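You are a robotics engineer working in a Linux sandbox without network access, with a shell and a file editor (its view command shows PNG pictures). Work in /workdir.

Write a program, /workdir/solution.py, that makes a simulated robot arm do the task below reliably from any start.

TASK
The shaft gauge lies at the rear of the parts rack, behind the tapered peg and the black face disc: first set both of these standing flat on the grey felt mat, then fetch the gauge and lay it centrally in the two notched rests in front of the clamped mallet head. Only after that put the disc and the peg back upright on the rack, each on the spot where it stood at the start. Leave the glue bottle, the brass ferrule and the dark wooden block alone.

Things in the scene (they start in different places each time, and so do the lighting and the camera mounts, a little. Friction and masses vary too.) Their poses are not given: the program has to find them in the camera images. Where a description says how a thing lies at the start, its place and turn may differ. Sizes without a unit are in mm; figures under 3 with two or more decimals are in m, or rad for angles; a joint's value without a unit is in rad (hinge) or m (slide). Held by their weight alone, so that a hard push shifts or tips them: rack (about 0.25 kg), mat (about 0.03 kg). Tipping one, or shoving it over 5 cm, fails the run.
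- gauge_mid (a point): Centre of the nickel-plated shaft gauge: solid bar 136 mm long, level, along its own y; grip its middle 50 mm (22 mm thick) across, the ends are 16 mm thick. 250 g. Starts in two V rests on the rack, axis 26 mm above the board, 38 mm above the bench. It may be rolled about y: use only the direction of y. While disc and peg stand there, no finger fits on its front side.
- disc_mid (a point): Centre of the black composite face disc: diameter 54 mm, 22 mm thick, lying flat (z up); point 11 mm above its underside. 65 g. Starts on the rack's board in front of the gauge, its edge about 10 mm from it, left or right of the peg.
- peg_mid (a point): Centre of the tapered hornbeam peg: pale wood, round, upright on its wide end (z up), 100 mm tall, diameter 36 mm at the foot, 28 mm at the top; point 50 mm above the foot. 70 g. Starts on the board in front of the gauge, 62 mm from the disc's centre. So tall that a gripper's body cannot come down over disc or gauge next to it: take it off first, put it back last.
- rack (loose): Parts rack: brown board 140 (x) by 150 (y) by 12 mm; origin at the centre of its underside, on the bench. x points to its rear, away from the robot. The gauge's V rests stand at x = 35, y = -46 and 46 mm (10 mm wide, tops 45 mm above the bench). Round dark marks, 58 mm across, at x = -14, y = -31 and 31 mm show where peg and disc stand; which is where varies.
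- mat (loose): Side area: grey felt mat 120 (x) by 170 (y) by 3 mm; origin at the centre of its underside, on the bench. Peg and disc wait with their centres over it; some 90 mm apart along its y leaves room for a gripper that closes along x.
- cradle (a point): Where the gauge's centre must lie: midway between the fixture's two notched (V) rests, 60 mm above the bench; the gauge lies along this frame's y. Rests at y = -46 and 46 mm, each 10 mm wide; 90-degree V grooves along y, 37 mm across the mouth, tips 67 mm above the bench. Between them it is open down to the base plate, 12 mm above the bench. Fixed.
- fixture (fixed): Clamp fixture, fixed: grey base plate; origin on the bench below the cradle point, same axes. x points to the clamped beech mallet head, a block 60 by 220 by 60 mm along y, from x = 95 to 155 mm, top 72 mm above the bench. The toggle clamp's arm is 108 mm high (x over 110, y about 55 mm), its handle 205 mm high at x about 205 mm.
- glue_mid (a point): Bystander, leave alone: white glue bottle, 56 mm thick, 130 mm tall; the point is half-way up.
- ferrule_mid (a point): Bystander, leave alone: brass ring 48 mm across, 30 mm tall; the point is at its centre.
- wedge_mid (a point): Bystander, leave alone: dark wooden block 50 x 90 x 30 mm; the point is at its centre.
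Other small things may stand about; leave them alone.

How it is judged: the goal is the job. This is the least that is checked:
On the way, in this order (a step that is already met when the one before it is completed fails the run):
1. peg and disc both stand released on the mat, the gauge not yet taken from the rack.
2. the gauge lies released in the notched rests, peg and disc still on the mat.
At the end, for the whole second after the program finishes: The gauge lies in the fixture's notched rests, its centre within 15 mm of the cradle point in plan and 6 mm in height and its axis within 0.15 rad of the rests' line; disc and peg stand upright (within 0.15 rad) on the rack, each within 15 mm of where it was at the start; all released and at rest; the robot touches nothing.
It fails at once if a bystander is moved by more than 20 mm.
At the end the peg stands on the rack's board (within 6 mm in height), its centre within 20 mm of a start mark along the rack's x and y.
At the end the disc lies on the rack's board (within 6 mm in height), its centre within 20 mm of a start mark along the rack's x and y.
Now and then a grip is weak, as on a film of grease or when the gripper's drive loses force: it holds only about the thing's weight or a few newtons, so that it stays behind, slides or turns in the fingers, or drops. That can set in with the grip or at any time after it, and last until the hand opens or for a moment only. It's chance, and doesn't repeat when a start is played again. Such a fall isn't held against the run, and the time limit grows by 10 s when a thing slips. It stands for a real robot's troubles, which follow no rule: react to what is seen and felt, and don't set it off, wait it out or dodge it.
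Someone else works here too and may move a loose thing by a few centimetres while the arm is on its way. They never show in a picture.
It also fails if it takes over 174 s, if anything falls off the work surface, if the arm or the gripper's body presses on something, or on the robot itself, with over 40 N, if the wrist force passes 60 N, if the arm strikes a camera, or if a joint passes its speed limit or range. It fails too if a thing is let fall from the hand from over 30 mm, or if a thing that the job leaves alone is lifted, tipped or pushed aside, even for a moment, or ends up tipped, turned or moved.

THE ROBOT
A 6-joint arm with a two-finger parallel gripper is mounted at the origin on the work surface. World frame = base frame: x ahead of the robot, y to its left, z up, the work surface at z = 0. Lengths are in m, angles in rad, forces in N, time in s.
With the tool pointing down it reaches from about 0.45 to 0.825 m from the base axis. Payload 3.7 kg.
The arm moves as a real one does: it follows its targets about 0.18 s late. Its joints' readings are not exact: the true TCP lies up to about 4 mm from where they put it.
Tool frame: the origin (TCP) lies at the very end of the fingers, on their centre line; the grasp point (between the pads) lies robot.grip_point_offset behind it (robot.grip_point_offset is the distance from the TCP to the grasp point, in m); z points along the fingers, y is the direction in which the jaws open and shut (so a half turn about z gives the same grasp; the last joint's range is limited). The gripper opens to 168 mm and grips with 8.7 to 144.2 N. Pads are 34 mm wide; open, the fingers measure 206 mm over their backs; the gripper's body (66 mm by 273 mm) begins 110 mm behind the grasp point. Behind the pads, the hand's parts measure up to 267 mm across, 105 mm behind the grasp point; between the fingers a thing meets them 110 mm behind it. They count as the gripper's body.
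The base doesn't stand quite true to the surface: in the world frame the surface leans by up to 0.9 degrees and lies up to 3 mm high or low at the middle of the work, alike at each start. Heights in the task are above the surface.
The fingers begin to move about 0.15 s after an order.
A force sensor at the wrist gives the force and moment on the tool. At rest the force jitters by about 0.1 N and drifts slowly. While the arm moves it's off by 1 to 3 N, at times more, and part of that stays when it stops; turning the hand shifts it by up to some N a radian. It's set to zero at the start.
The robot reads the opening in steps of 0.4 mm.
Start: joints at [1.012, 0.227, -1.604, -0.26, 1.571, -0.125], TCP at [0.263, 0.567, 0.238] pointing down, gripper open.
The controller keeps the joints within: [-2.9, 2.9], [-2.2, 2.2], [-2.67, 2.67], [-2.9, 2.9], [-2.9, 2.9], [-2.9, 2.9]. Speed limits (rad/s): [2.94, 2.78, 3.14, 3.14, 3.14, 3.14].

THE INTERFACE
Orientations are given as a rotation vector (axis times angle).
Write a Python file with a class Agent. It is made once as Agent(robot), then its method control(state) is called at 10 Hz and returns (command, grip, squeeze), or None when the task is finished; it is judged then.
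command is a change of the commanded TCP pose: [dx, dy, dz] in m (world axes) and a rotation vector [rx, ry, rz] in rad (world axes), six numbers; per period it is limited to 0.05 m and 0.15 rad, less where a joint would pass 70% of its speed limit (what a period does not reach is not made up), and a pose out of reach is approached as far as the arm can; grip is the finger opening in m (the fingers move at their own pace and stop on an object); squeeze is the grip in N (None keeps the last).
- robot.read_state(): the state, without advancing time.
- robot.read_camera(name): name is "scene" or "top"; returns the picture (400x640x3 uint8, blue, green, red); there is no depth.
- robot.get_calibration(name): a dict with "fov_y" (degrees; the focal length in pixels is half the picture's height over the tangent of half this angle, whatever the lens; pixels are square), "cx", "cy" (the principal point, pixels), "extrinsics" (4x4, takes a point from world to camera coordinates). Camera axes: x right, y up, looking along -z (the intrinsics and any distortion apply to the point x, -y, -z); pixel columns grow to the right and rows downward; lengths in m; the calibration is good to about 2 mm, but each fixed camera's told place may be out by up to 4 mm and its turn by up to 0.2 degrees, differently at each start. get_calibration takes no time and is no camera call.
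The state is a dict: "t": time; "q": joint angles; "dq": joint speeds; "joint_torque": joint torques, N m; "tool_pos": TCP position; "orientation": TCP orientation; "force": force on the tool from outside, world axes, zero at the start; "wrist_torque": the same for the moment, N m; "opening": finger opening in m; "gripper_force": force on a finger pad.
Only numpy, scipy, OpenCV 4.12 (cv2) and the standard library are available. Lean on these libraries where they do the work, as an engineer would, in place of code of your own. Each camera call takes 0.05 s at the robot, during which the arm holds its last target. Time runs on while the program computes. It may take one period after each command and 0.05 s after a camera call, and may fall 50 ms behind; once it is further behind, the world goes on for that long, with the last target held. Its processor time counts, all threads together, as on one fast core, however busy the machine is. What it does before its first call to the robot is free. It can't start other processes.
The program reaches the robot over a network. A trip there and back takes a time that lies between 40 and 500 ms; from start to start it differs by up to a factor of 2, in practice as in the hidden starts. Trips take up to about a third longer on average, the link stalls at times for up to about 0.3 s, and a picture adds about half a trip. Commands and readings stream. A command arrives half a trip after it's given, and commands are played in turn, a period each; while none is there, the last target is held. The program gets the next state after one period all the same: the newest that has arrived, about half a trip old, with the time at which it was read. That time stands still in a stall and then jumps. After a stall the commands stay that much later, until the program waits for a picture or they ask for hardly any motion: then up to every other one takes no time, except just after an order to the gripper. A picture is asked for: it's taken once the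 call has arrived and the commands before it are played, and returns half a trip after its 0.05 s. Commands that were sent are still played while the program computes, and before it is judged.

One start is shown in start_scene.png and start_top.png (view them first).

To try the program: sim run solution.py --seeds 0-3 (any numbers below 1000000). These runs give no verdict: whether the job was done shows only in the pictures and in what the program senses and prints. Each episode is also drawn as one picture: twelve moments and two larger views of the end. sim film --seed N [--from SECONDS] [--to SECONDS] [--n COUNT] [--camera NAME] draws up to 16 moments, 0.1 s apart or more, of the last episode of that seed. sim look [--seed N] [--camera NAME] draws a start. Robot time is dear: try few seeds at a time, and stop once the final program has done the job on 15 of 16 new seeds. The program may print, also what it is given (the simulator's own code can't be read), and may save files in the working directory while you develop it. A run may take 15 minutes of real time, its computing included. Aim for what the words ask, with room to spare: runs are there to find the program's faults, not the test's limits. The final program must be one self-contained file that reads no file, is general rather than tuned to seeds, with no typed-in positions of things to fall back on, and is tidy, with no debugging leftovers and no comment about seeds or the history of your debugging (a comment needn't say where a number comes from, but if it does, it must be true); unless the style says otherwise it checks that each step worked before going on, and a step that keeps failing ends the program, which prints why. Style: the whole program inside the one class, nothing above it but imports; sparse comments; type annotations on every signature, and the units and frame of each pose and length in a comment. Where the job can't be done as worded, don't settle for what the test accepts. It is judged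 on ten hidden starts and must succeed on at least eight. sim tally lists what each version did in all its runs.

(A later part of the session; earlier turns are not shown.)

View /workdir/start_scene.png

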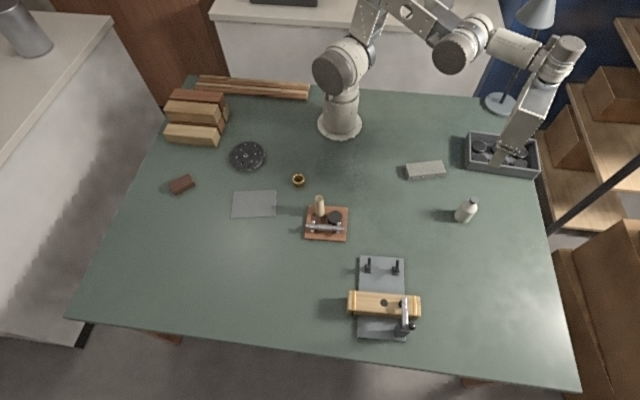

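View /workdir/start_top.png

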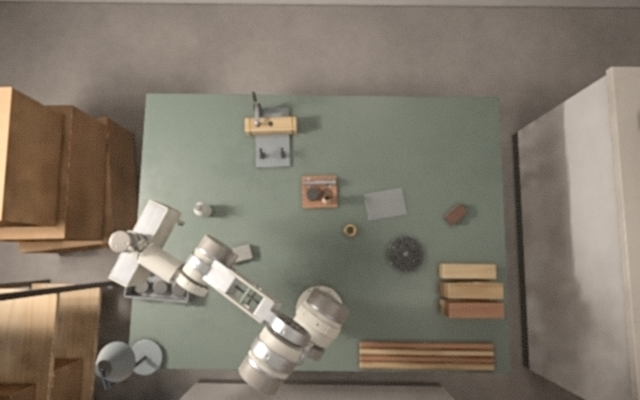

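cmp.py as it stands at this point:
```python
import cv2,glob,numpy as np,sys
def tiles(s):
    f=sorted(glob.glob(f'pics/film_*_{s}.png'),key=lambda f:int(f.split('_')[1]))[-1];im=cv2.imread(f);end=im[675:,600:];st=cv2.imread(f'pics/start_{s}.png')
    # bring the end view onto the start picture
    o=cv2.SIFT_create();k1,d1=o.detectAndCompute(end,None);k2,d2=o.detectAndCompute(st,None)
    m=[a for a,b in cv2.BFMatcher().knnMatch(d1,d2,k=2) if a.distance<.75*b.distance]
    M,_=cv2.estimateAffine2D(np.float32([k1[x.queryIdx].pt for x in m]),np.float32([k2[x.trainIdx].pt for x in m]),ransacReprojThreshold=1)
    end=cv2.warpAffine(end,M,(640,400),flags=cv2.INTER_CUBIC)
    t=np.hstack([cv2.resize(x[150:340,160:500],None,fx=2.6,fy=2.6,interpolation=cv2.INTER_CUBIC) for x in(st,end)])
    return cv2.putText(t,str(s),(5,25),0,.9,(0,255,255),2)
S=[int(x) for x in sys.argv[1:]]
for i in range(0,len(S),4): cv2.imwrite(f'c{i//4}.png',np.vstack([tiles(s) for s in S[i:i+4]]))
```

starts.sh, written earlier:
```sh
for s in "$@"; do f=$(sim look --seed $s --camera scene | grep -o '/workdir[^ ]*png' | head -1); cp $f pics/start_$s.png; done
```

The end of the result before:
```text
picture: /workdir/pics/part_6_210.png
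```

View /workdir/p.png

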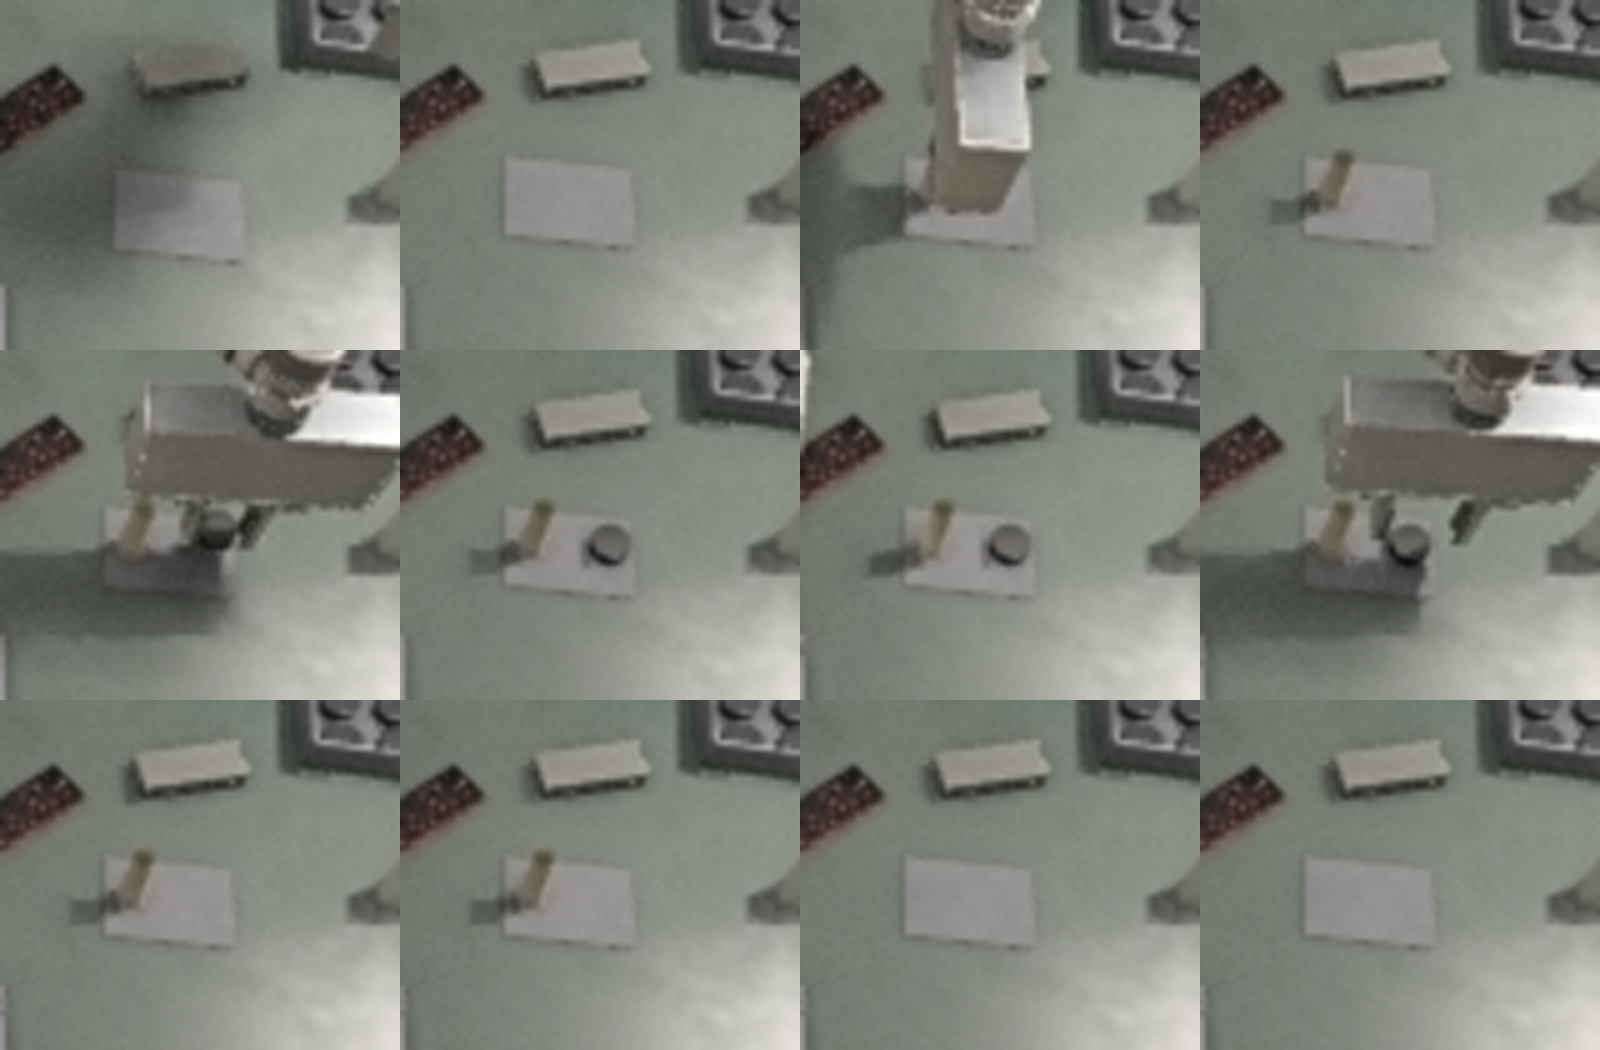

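```bash
cd /workdir && cp solution.py v14.py && python3 mkdbg.py dbg.py && sim run dbg.py --seeds 212
```

```text
seed 212: ran (84.9 s, 1.41 s of it while the program computed)
  peaks (forces smoothed over 0.04 s; joint_speed as a share of its limit): {'wrist_N': 18.83, 'joint_speed': 0.52}
  printed:
    key 32449
       {'fixture': [0.543, 0.223, 0.0, 0.12], 'rack': [0.498, -0.384, 0.0, -0.032], 'mat': [0.524, -0.091, 0.0, 0.065], 'bottle': [0.489, 0.564, 0.0, 0.0]} {'peg': [-15.0, 30.2], 'disc': [-9.7, -41.0]} [ 2.515  -0.6614 -7.4   ]
    0.0 s: taking the peg to the mat
       touch [-2.   0.2  7.1] dz -0.1 width 30.3
       miss [ 1.4 -0.4] yaws -0.03 -1.6 origin [1.6 0.4]
    21.8 s: taking the disc to the mat
       touch [-0.8  0.6  5.2] dz 0.5 width 53.5
       miss [-2.2 -2.8] yaws -0.03 -0.03 origin [1.1 2.2]
    37.0 s: taking the gauge to the fixture
       touch [-10.4  -2.7  13.6] dz 1.0 width 21.7
       axial 0
    53.0 s: taking the disc to the rack
       touch [-0.5  1.   4.5] dz 0.1 width 53.5
       touch [-0.7  0.   3.1] dz 0.1 width 53.5
       miss [1.7 1.4] yaws -0.03 -0.03 origin [1.2 1.4]
    69.6 s: taking the peg to the rack
       touch [-0.6  0.6  5.4] dz -0.1 width 30.3
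       miss [-0.   0.9] yaws 0.06 0.06 origin [1.3 1. ]
    83.3 s: done
    cpu 3.6
     final gauge [-0.4  3.   0. ]
     final disc [1.8 1.4 0. ]
     final peg [-0.   0.9  0. ]
seed 212 drawn, picture: /workdir/pics/film_83_212.png
1 run
```

```bash
cd /workdir && sim run solution.py --seeds 300-307 | tee r300.txt | grep -v "drawn"
```

```text
seed 300: ran (102.63 s, 1.41 s of it while the program computed)
  peaks (forces smoothed over 0.04 s; joint_speed as a share of its limit): {'wrist_N': 20.43, 'joint_speed': 0.48}; upsets: ['mat was moved 15 mm at 12.9 s']
  printed:
    0.0 s: taking the peg to the mat
    21.9 s: taking the disc to the mat
    42.8 s: taking the gauge to the fixture
    60.7 s: taking the disc to the rack
    79.4 s: taking the peg to the rack
    101.0 s: done
seed 301: ran (84.98 s, 1.39 s of it while the program computed)
  peaks (forces smoothed over 0.04 s; joint_speed as a share of its limit): {'wrist_N': 16.25, 'joint_speed': 0.44}; upsets: ['mat was moved 23 mm at 11.4 s']
  printed:
    0.0 s: taking the peg to the mat
    20.5 s: taking the disc to the mat
    36.5 s: taking the gauge to the fixture
    51.2 s: taking the disc to the rack
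    68.4 s: taking the peg to the rack
    83.5 s: done
seed 302: ran (110.41 s, 1.43 s of it while the program computed)
  peaks (forces smoothed over 0.04 s; joint_speed as a share of its limit): {'wrist_N': 14.25, 'joint_speed': 0.56}; upsets: ['mat was moved 35 mm at 3.5 s']
  printed:
    0.0 s: taking the peg to the mat
    23.1 s: taking the disc to the mat
    41.5 s: taking the gauge to the fixture
    57.9 s: taking the disc to the rack
    76.9 s: taking the disc to the rack
    91.3 s: taking the peg to the rack
    108.8 s: done
seed 303: ran (83.32 s, 1.5 s of it while the program computed)
  peaks (forces smoothed over 0.04 s; joint_speed as a share of its limit): {'wrist_N': 17.64, 'joint_speed': 0.34}
  printed:
    0.0 s: taking the peg to the mat
    21.6 s: taking the disc to the mat
    36.1 s: taking the gauge to the fixture
    50.2 s: taking the disc to the rack
    67.0 s: taking the peg to the rack
    81.8 s: done
seed 304: ran (83.52 s, 1.31 s of it while the program computed)
  peaks (forces smoothed over 0.04 s; joint_speed as a share of its limit): {'wrist_N': 12.4, 'joint_speed': 0.51}
  printed:
    0.0 s: taking the peg to the mat
    21.4 s: taking the disc to the mat
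    36.6 s: taking the gauge to the fixture
    51.4 s: taking the disc to the rack
    67.7 s: taking the peg to the rack
    82.0 s: done
seed 305: ran (85.7 s, 1.43 s of it while the program computed)
  peaks (forces smoothed over 0.04 s; joint_speed as a share of its limit): {'wrist_N': 23.52, 'joint_speed': 0.49}; upsets: ['mat was moved 32 mm at 4.1 s']
  printed:
    0.0 s: taking the peg to the mat
    22.3 s: taking the disc to the mat
    37.5 s: taking the gauge to the fixture
    54.4 s: taking the disc to the rack
    70.4 s: taking the peg to the rack
    84.2 s: done
seed 306: ran (100.25 s, 1.4 s of it while the program computed)
  peaks (forces smoothed over 0.04 s; joint_speed as a share of its limit): {'wrist_N': 20.22, 'joint_speed': 0.53}; upsets: ['mat was moved 31 mm at 13.9 s']
  printed:
    0.0 s: taking the peg to the mat
    23.8 s: taking the disc to the mat
    43.3 s: taking the gauge to the fixture
    60.3 s: taking the disc to the rack
    78.8 s: taking the peg to the rack
    98.7 s: done
seed 307: ran (86.61 s, 1.51 s of it while the program computed)
  peaks (forces smoothed over 0.04 s; joint_speed as a share of its limit): {'wrist_N': 23.86, 'joint_speed': 0.56}
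  printed:
    0.0 s: taking the peg to the mat
    20.6 s: taking the disc to the mat
    35.8 s: taking the gauge to the fixture
    52.6 s: taking the disc to the rack
    69.8 s: taking the peg to the rack
    85.0 s: done
8 run
```

```bash
cd /workdir && sim run solution.py --seeds 308-315 | tee r308.txt | grep -v "drawn"; bash starts.sh $(seq 300 315); python3 cmp.py $(seq 300 315); sim tally | tail -3
```

```text
seed 308: ran (92.55 s, 1.52 s of it while the program computed)
  peaks (forces smoothed over 0.04 s; joint_speed as a share of its limit): {'wrist_N': 16.63, 'joint_speed': 0.6}; upsets: ['mat was moved 21 mm at 10.1 s']
  printed:
    0.0 s: taking the peg to the mat
    19.9 s: taking the disc to the mat
    37.4 s: taking the gauge to the fixture
    54.7 s: taking the disc to the rack
    73.7 s: taking the peg to the rack
    90.9 s: done
seed 309: ran (87.65 s, 1.48 s of it while the program computed)
  peaks (forces smoothed over 0.04 s; joint_speed as a share of its limit): {'wrist_N': 14.17, 'joint_speed': 0.54}
  printed:
    0.0 s: taking the peg to the mat
    22.4 s: taking the disc to the mat
    38.1 s: taking the gauge to the fixture
    54.3 s: taking the disc to the rack
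    72.2 s: taking the peg to the rack
    86.1 s: done
seed 310: ran (95.27 s, 1.48 s of it while the program computed)
  peaks (forces smoothed over 0.04 s; joint_speed as a share of its limit): {'wrist_N': 14.11, 'joint_speed': 0.52}
  printed:
    0.0 s: taking the peg to the mat
    20.5 s: taking the disc to the mat
    35.8 s: taking the gauge to the fixture
    51.4 s: taking the gauge to the fixture
    63.1 s: taking the disc to the rack
    79.3 s: taking the peg to the rack
    93.7 s: done
seed 311: ran (87.98 s, 1.59 s of it while the program computed)
  peaks (forces smoothed over 0.04 s; joint_speed as a share of its limit): {'wrist_N': 15.99, 'joint_speed': 0.49}
  printed:
    0.0 s: taking the peg to the mat
    19.7 s: taking the disc to the mat
    35.9 s: taking the gauge to the fixture
    54.1 s: taking the disc to the rack
    71.8 s: taking the peg to the rack
    86.4 s: done
seed 312: ran (90.17 s, 1.4 s of it while the program computed)
  peaks (forces smoothed over 0.04 s; joint_speed as a share of its limit): {'wrist_N': 22.53, 'joint_speed': 0.56}; upsets: ['mat was moved 31 mm at 14.6 s']
  printed:
    0.0 s: taking the peg to the mat
    22.9 s: taking the disc to the mat
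    39.1 s: taking the gauge to the fixture
    55.5 s: taking the disc to the rack
    73.7 s: taking the peg to the rack
    88.5 s: done
seed 313: ran (119.07 s, 1.68 s of it while the program computed)
  peaks (forces smoothed over 0.04 s; joint_speed as a share of its limit): {'wrist_N': 17.57, 'joint_speed': 0.51}; upsets: ['mat was moved 16 mm at 14.6 s']
  printed:
    0.0 s: taking the peg to the mat
    23.8 s: taking the disc to the mat
    44.2 s: taking the gauge to the fixture
    53.2 s: the gauge slipped from the fingers
    54.1 s: looking for the gauge
    59.1 s: found the gauge at [ 0.617  0.299  0.038 -0.143]
    59.1 s: taking the gauge to the fixture
    77.7 s: taking the disc to the rack
    97.2 s: taking the peg to the rack
    117.5 s: done
seed 314: ran (85.66 s, 1.32 s of it while the program computed)
  peaks (forces smoothed over 0.04 s; joint_speed as a share of its limit): {'wrist_N': 14.79, 'joint_speed': 0.5}; upsets: ['mat was moved 18 mm at 3.5 s']
  printed:
    0.0 s: taking the peg to the mat
    18.9 s: taking the disc to the mat
    34.2 s: taking the gauge to the fixture
    49.9 s: taking the disc to the rack
    69.8 s: taking the peg to the rack
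    84.2 s: done
seed 315: ran (85.02 s, 1.46 s of it while the program computed)
  peaks (forces smoothed over 0.04 s; joint_speed as a share of its limit): {'wrist_N': 20.16, 'joint_speed': 0.48}
  printed:
    0.0 s: taking the peg to the mat
    19.9 s: taking the disc to the mat
    35.3 s: taking the gauge to the fixture
    51.7 s: taking the disc to the rack
    68.9 s: taking the peg to the rack
    83.4 s: done
8 run
version 18, solution.py: 8 runs, on seeds 208-215; peak wrist force 28 N, highest fall 0 mm, largest shift of a thing to be left alone 10 mm
version 19, dbg.py: 1 runs, on seeds 212; peak wrist force 19 N, highest fall 0 mm, largest shift of a thing to be left alone 9 mm
version 20, solution.py as it stands: 16 runs, on seeds 300-315; peak wrist force 24 N, highest fall 0 mm, largest shift of a thing to be left alone 12 mm
```

View /workdir/c0.png

View /workdir/c1.png

View /workdir/c2.png

View /workdir/c3.png

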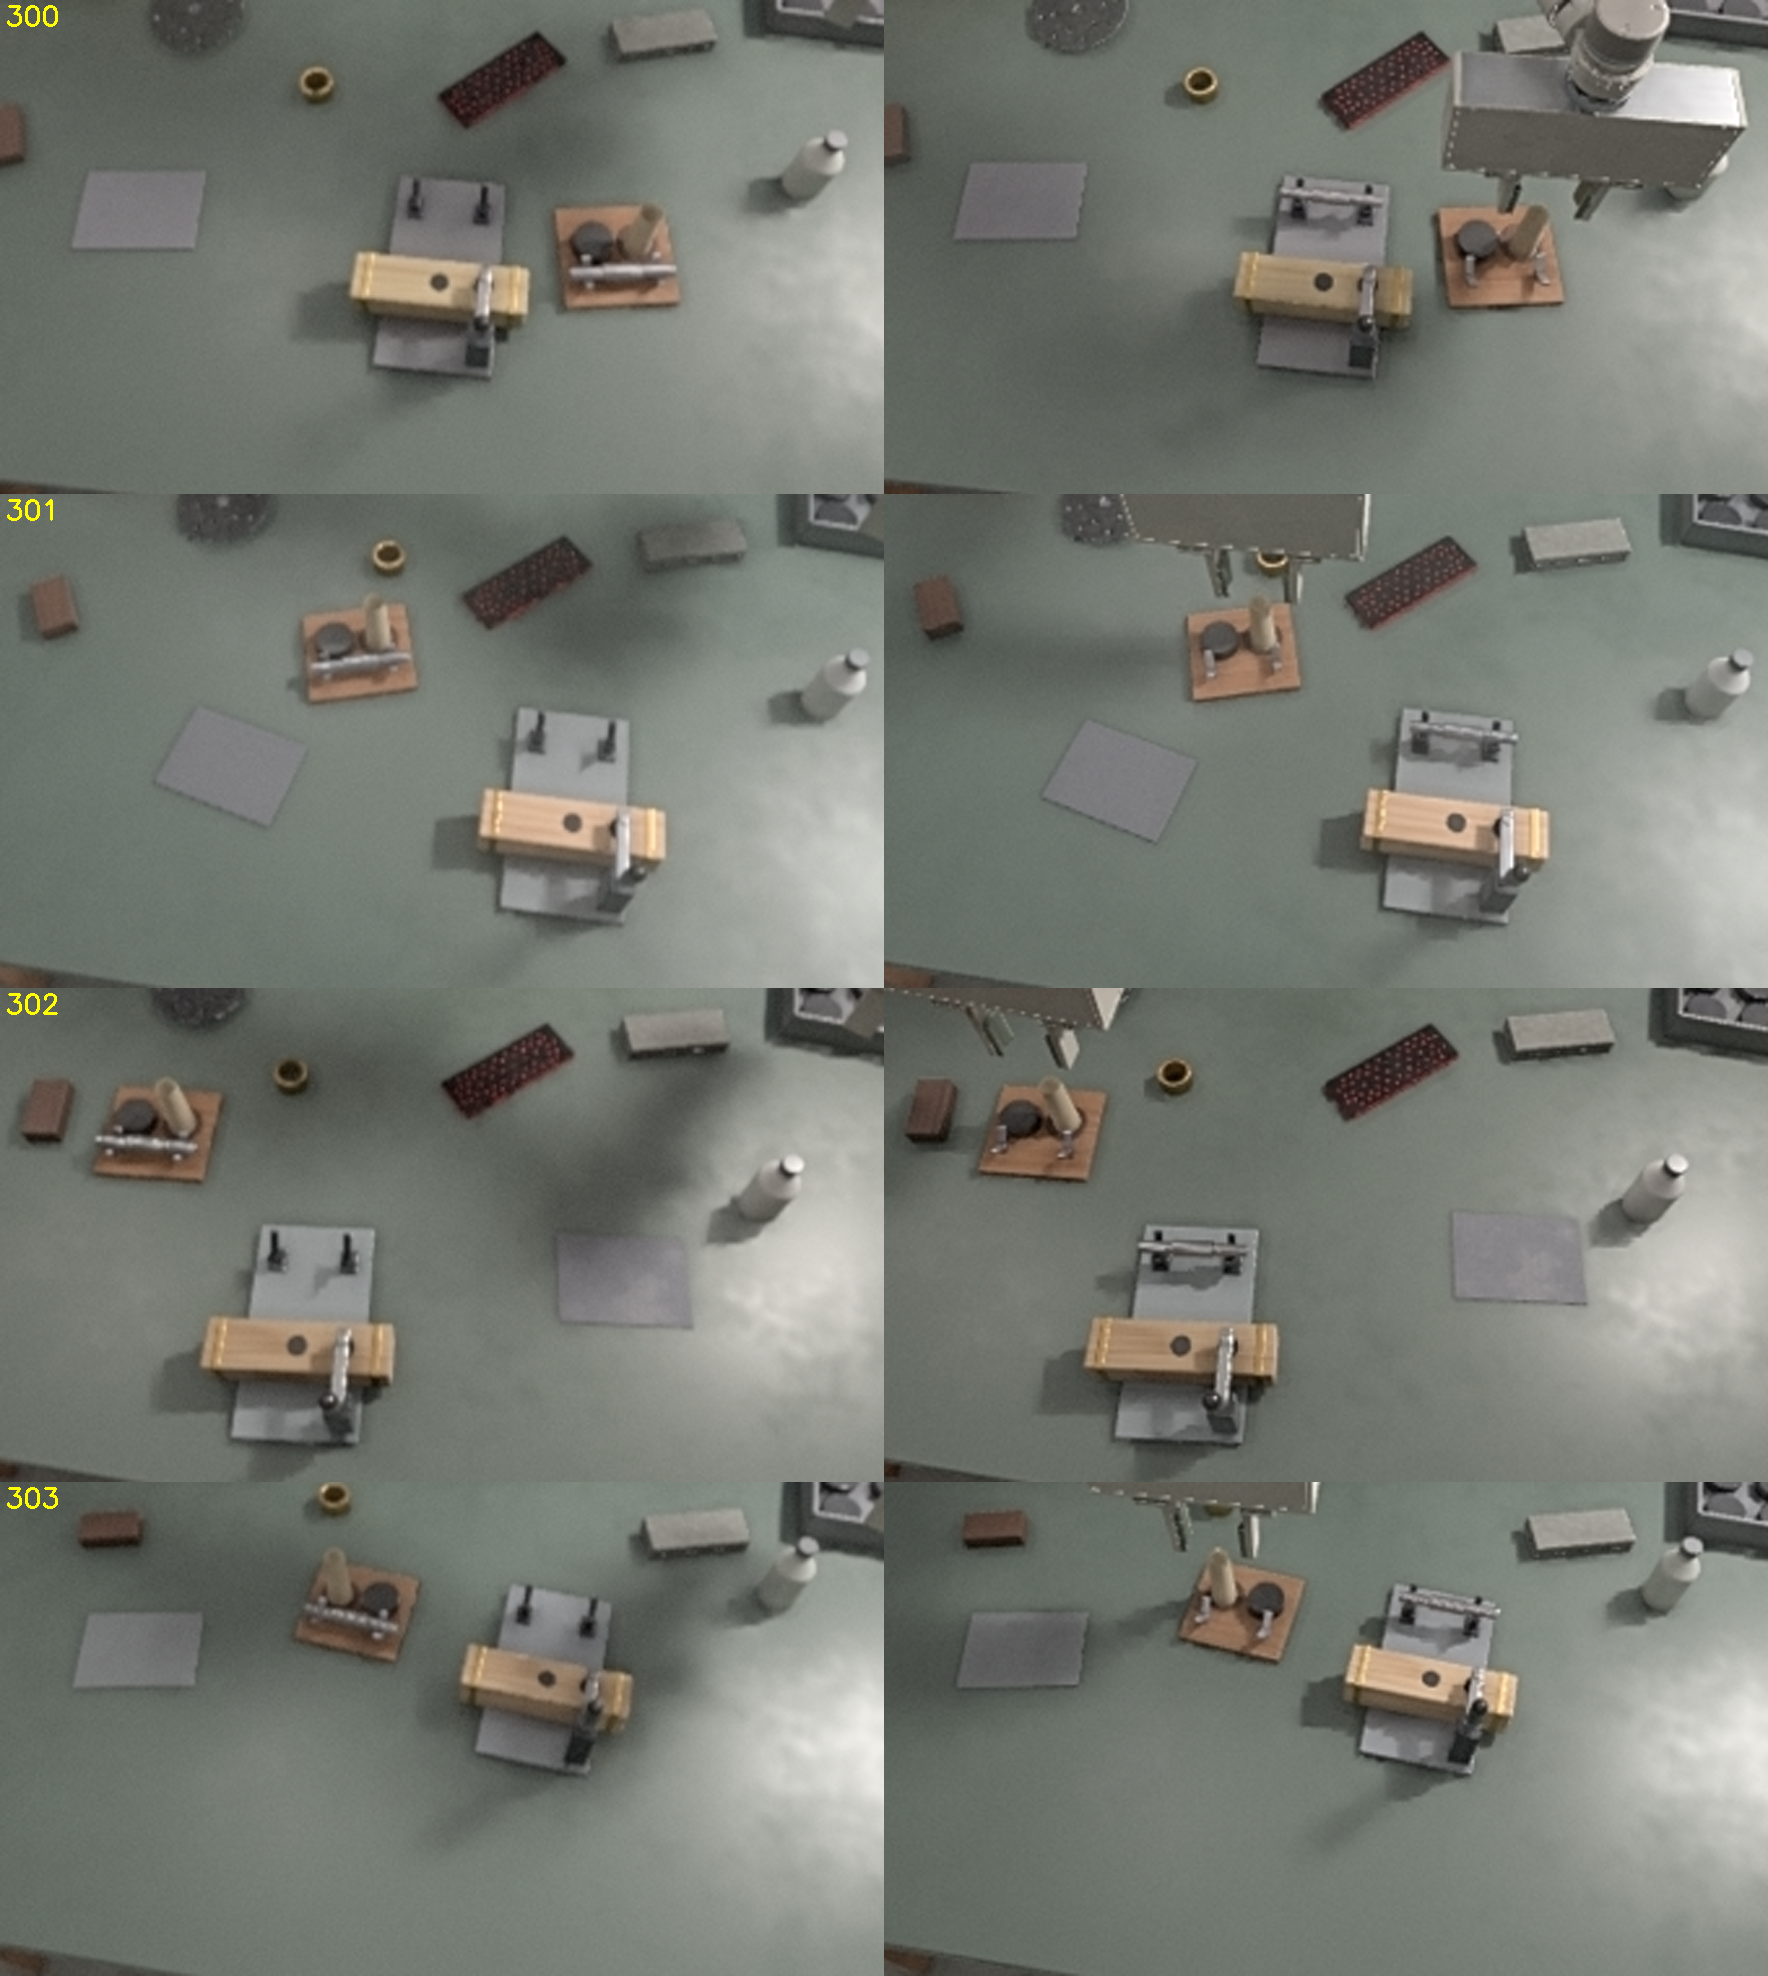

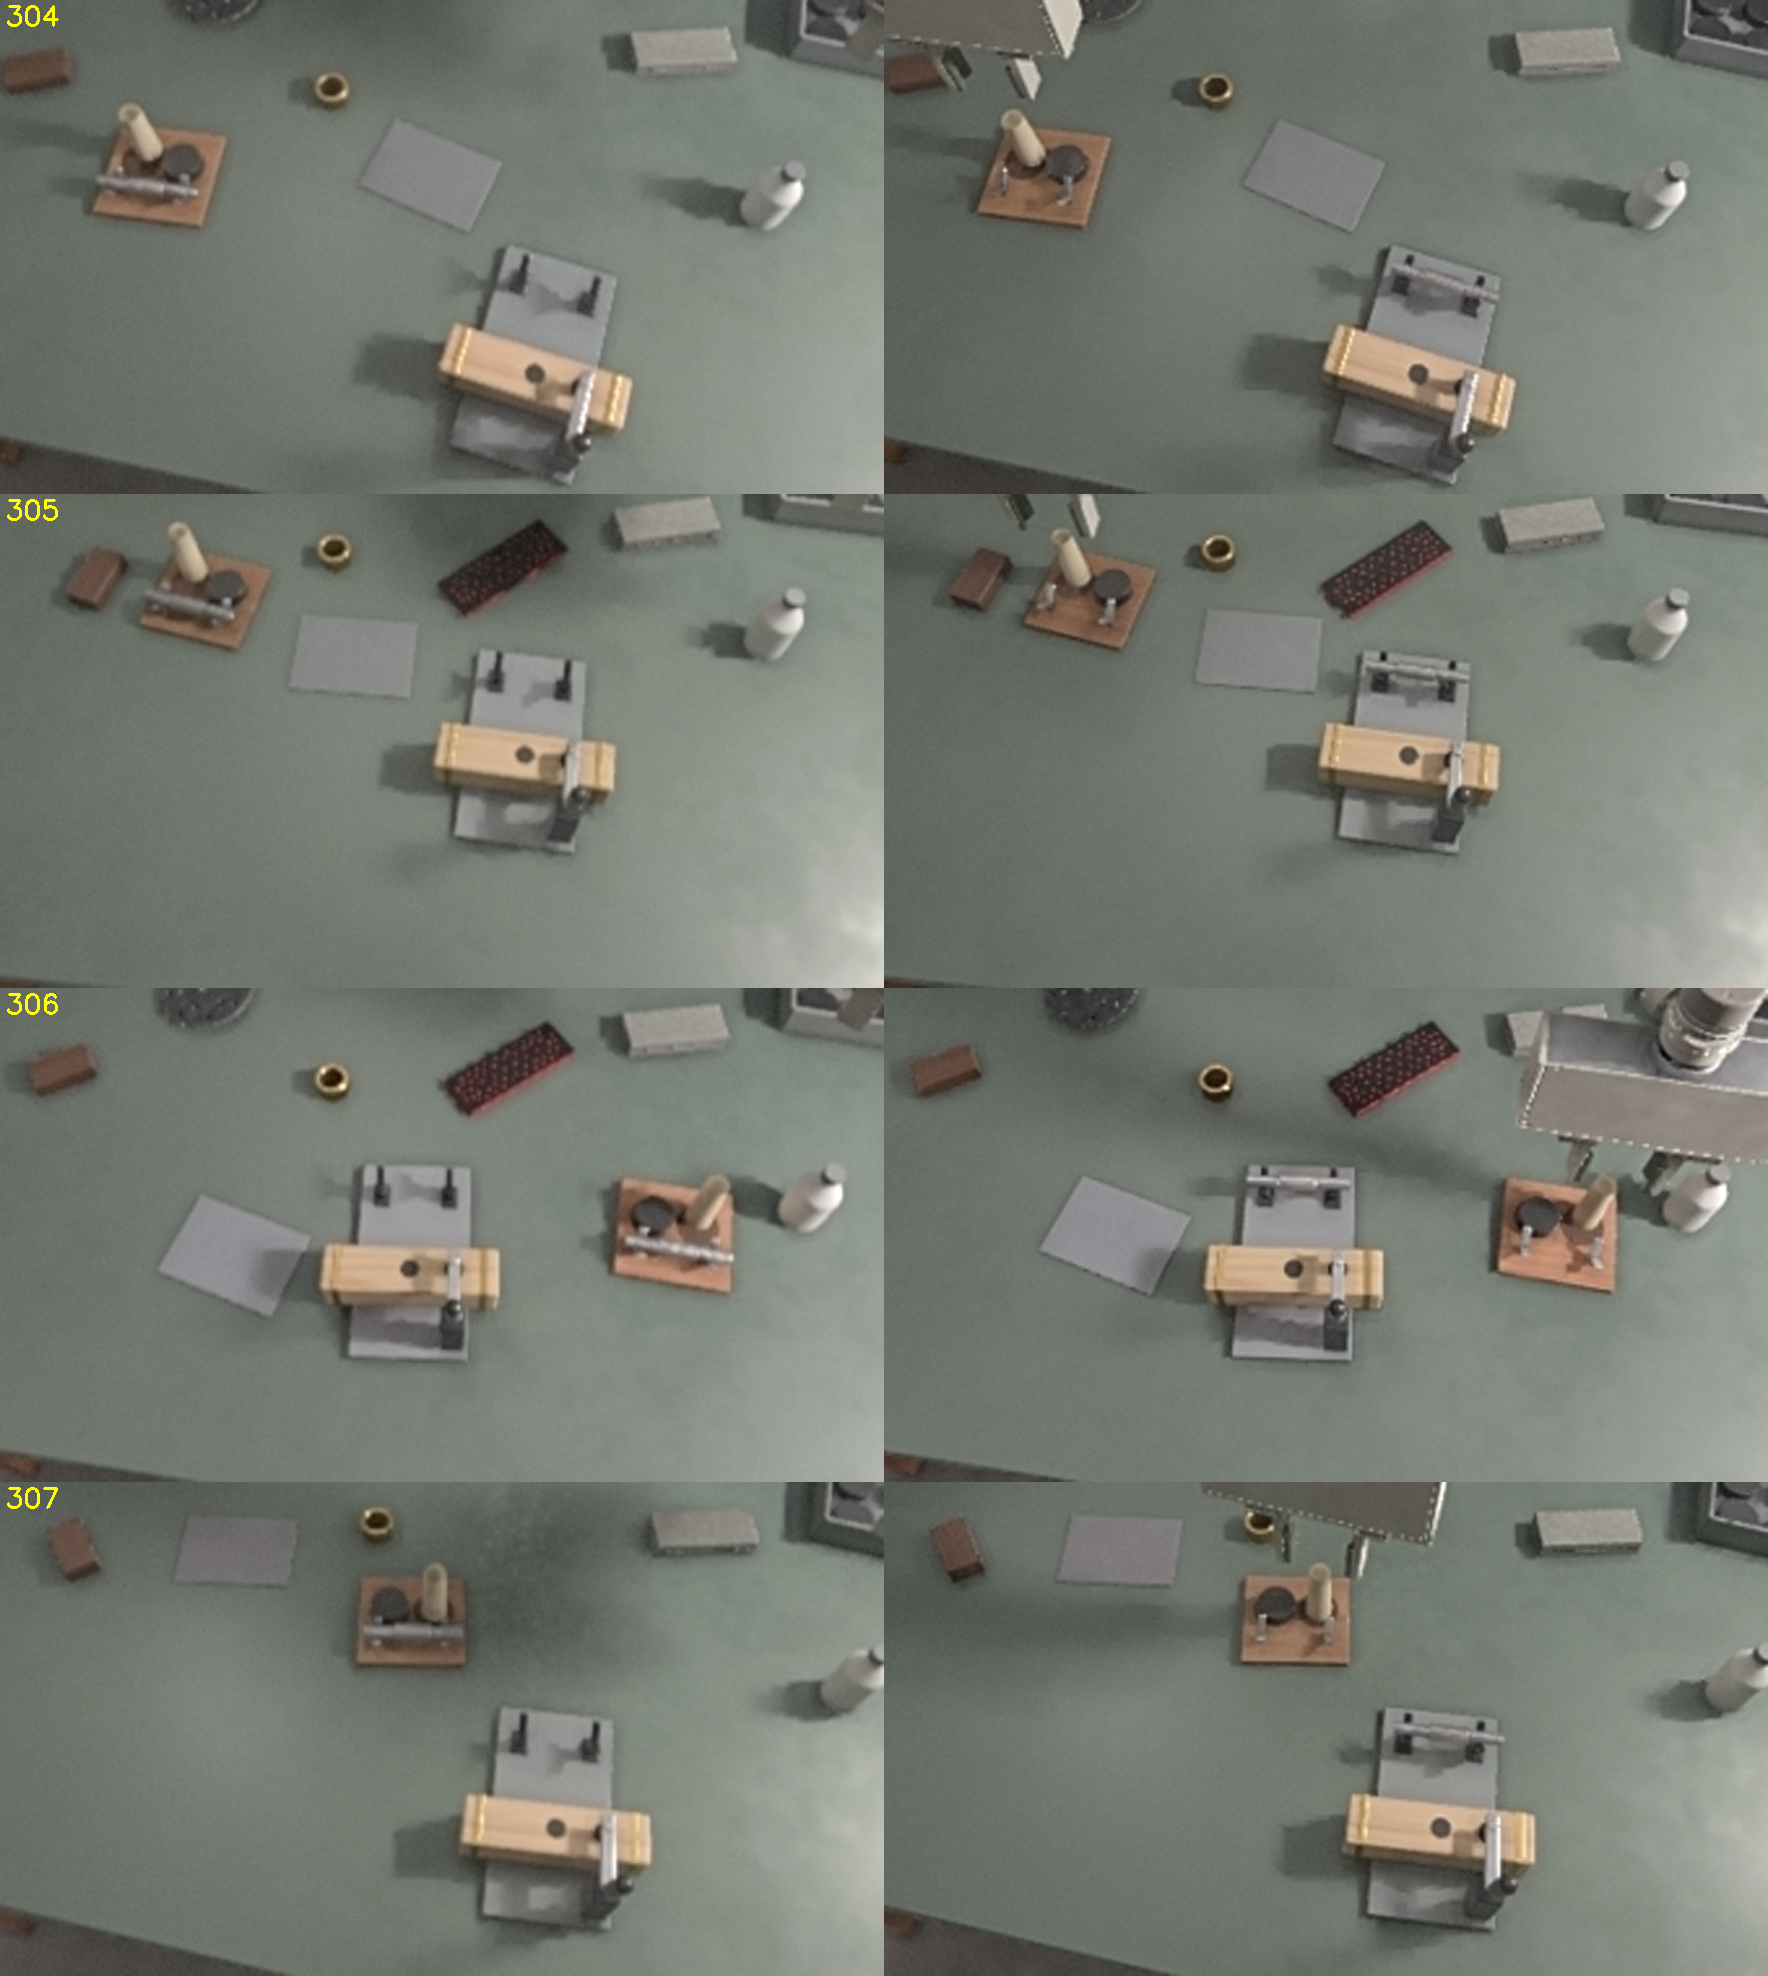

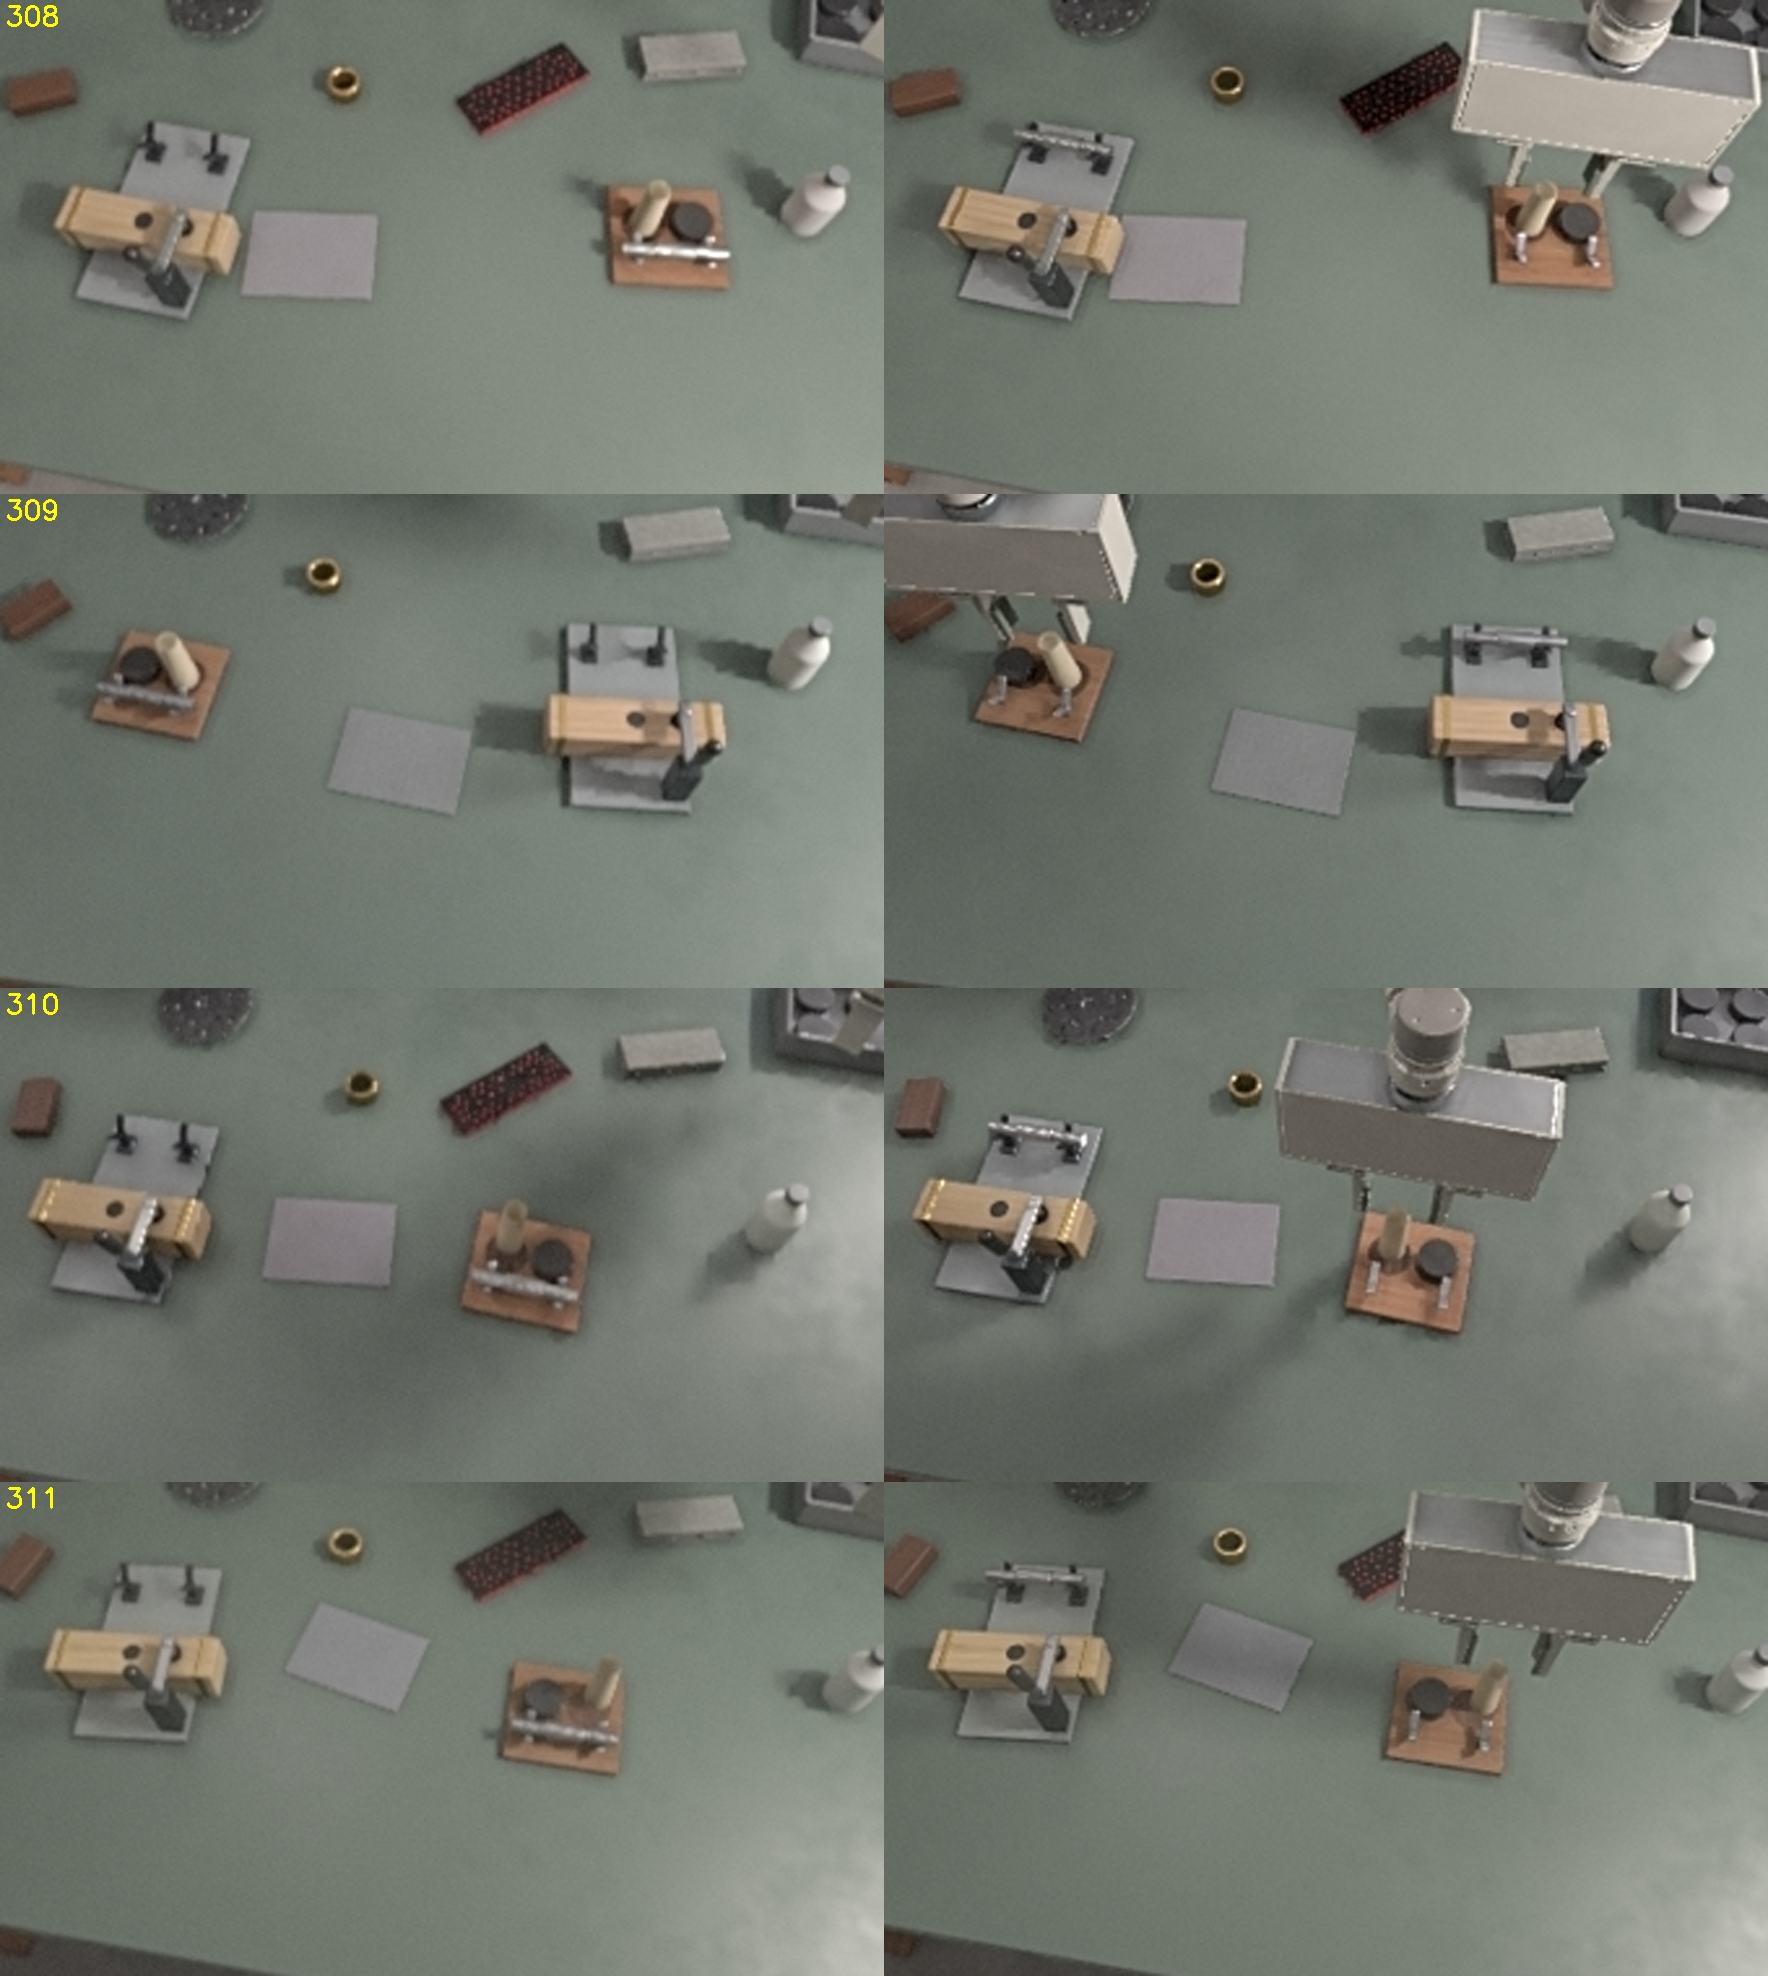

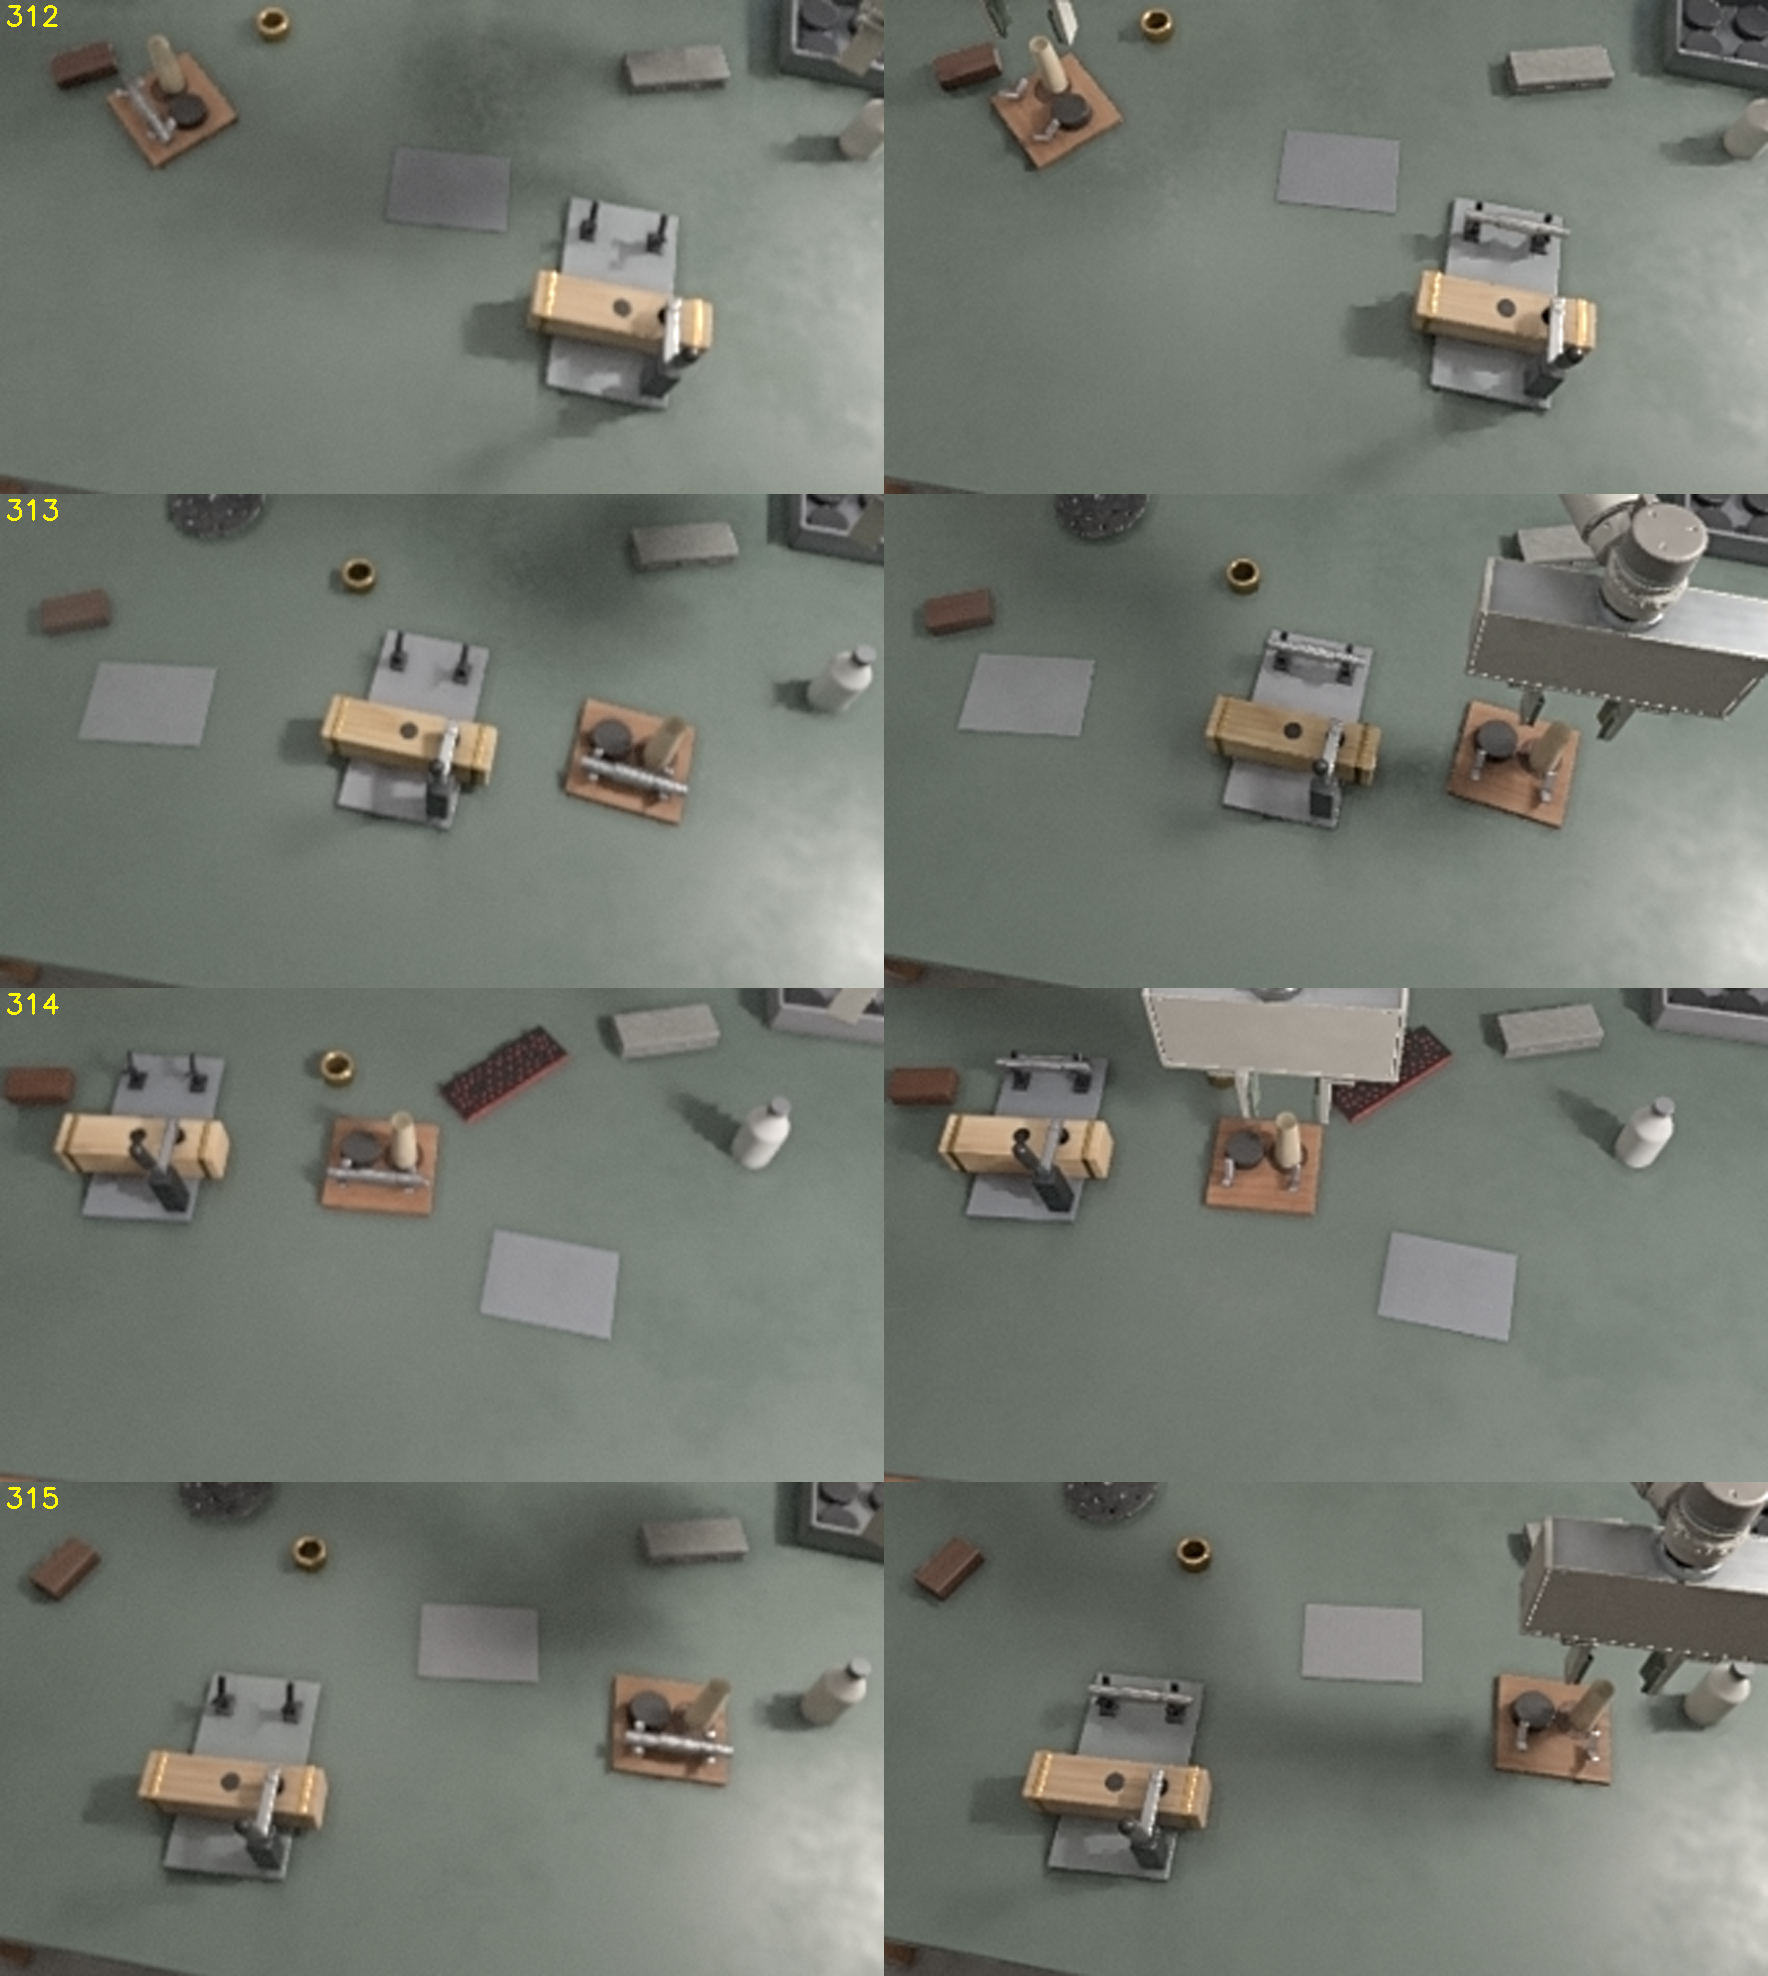

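```bash
cd /workdir && cmp solution.py v14.py && echo unchanged; grep -nEi "seed|debug|pickle|open\(|TODO:" solution.py; awk 'length>110' solution.py; python3 - <<'E'
import ast
t=ast.parse(open('solution.py').read())
print([type(n).__name__ for n in t.body if not isinstance(n,(ast.Import,ast.ImportFrom))])
print([f.name for f in ast.walk(t) if isinstance(f,ast.FunctionDef) and (f.returns is None or any(a.annotation is None and a.arg!='self' for a in f.args.args))])
E
grep -c upsets r300.txt r308.txt; wc -l solution.py
```

```text
unchanged
['ClassDef']
[]
r300.txt:5
r308.txt:4
946 solution.py
```

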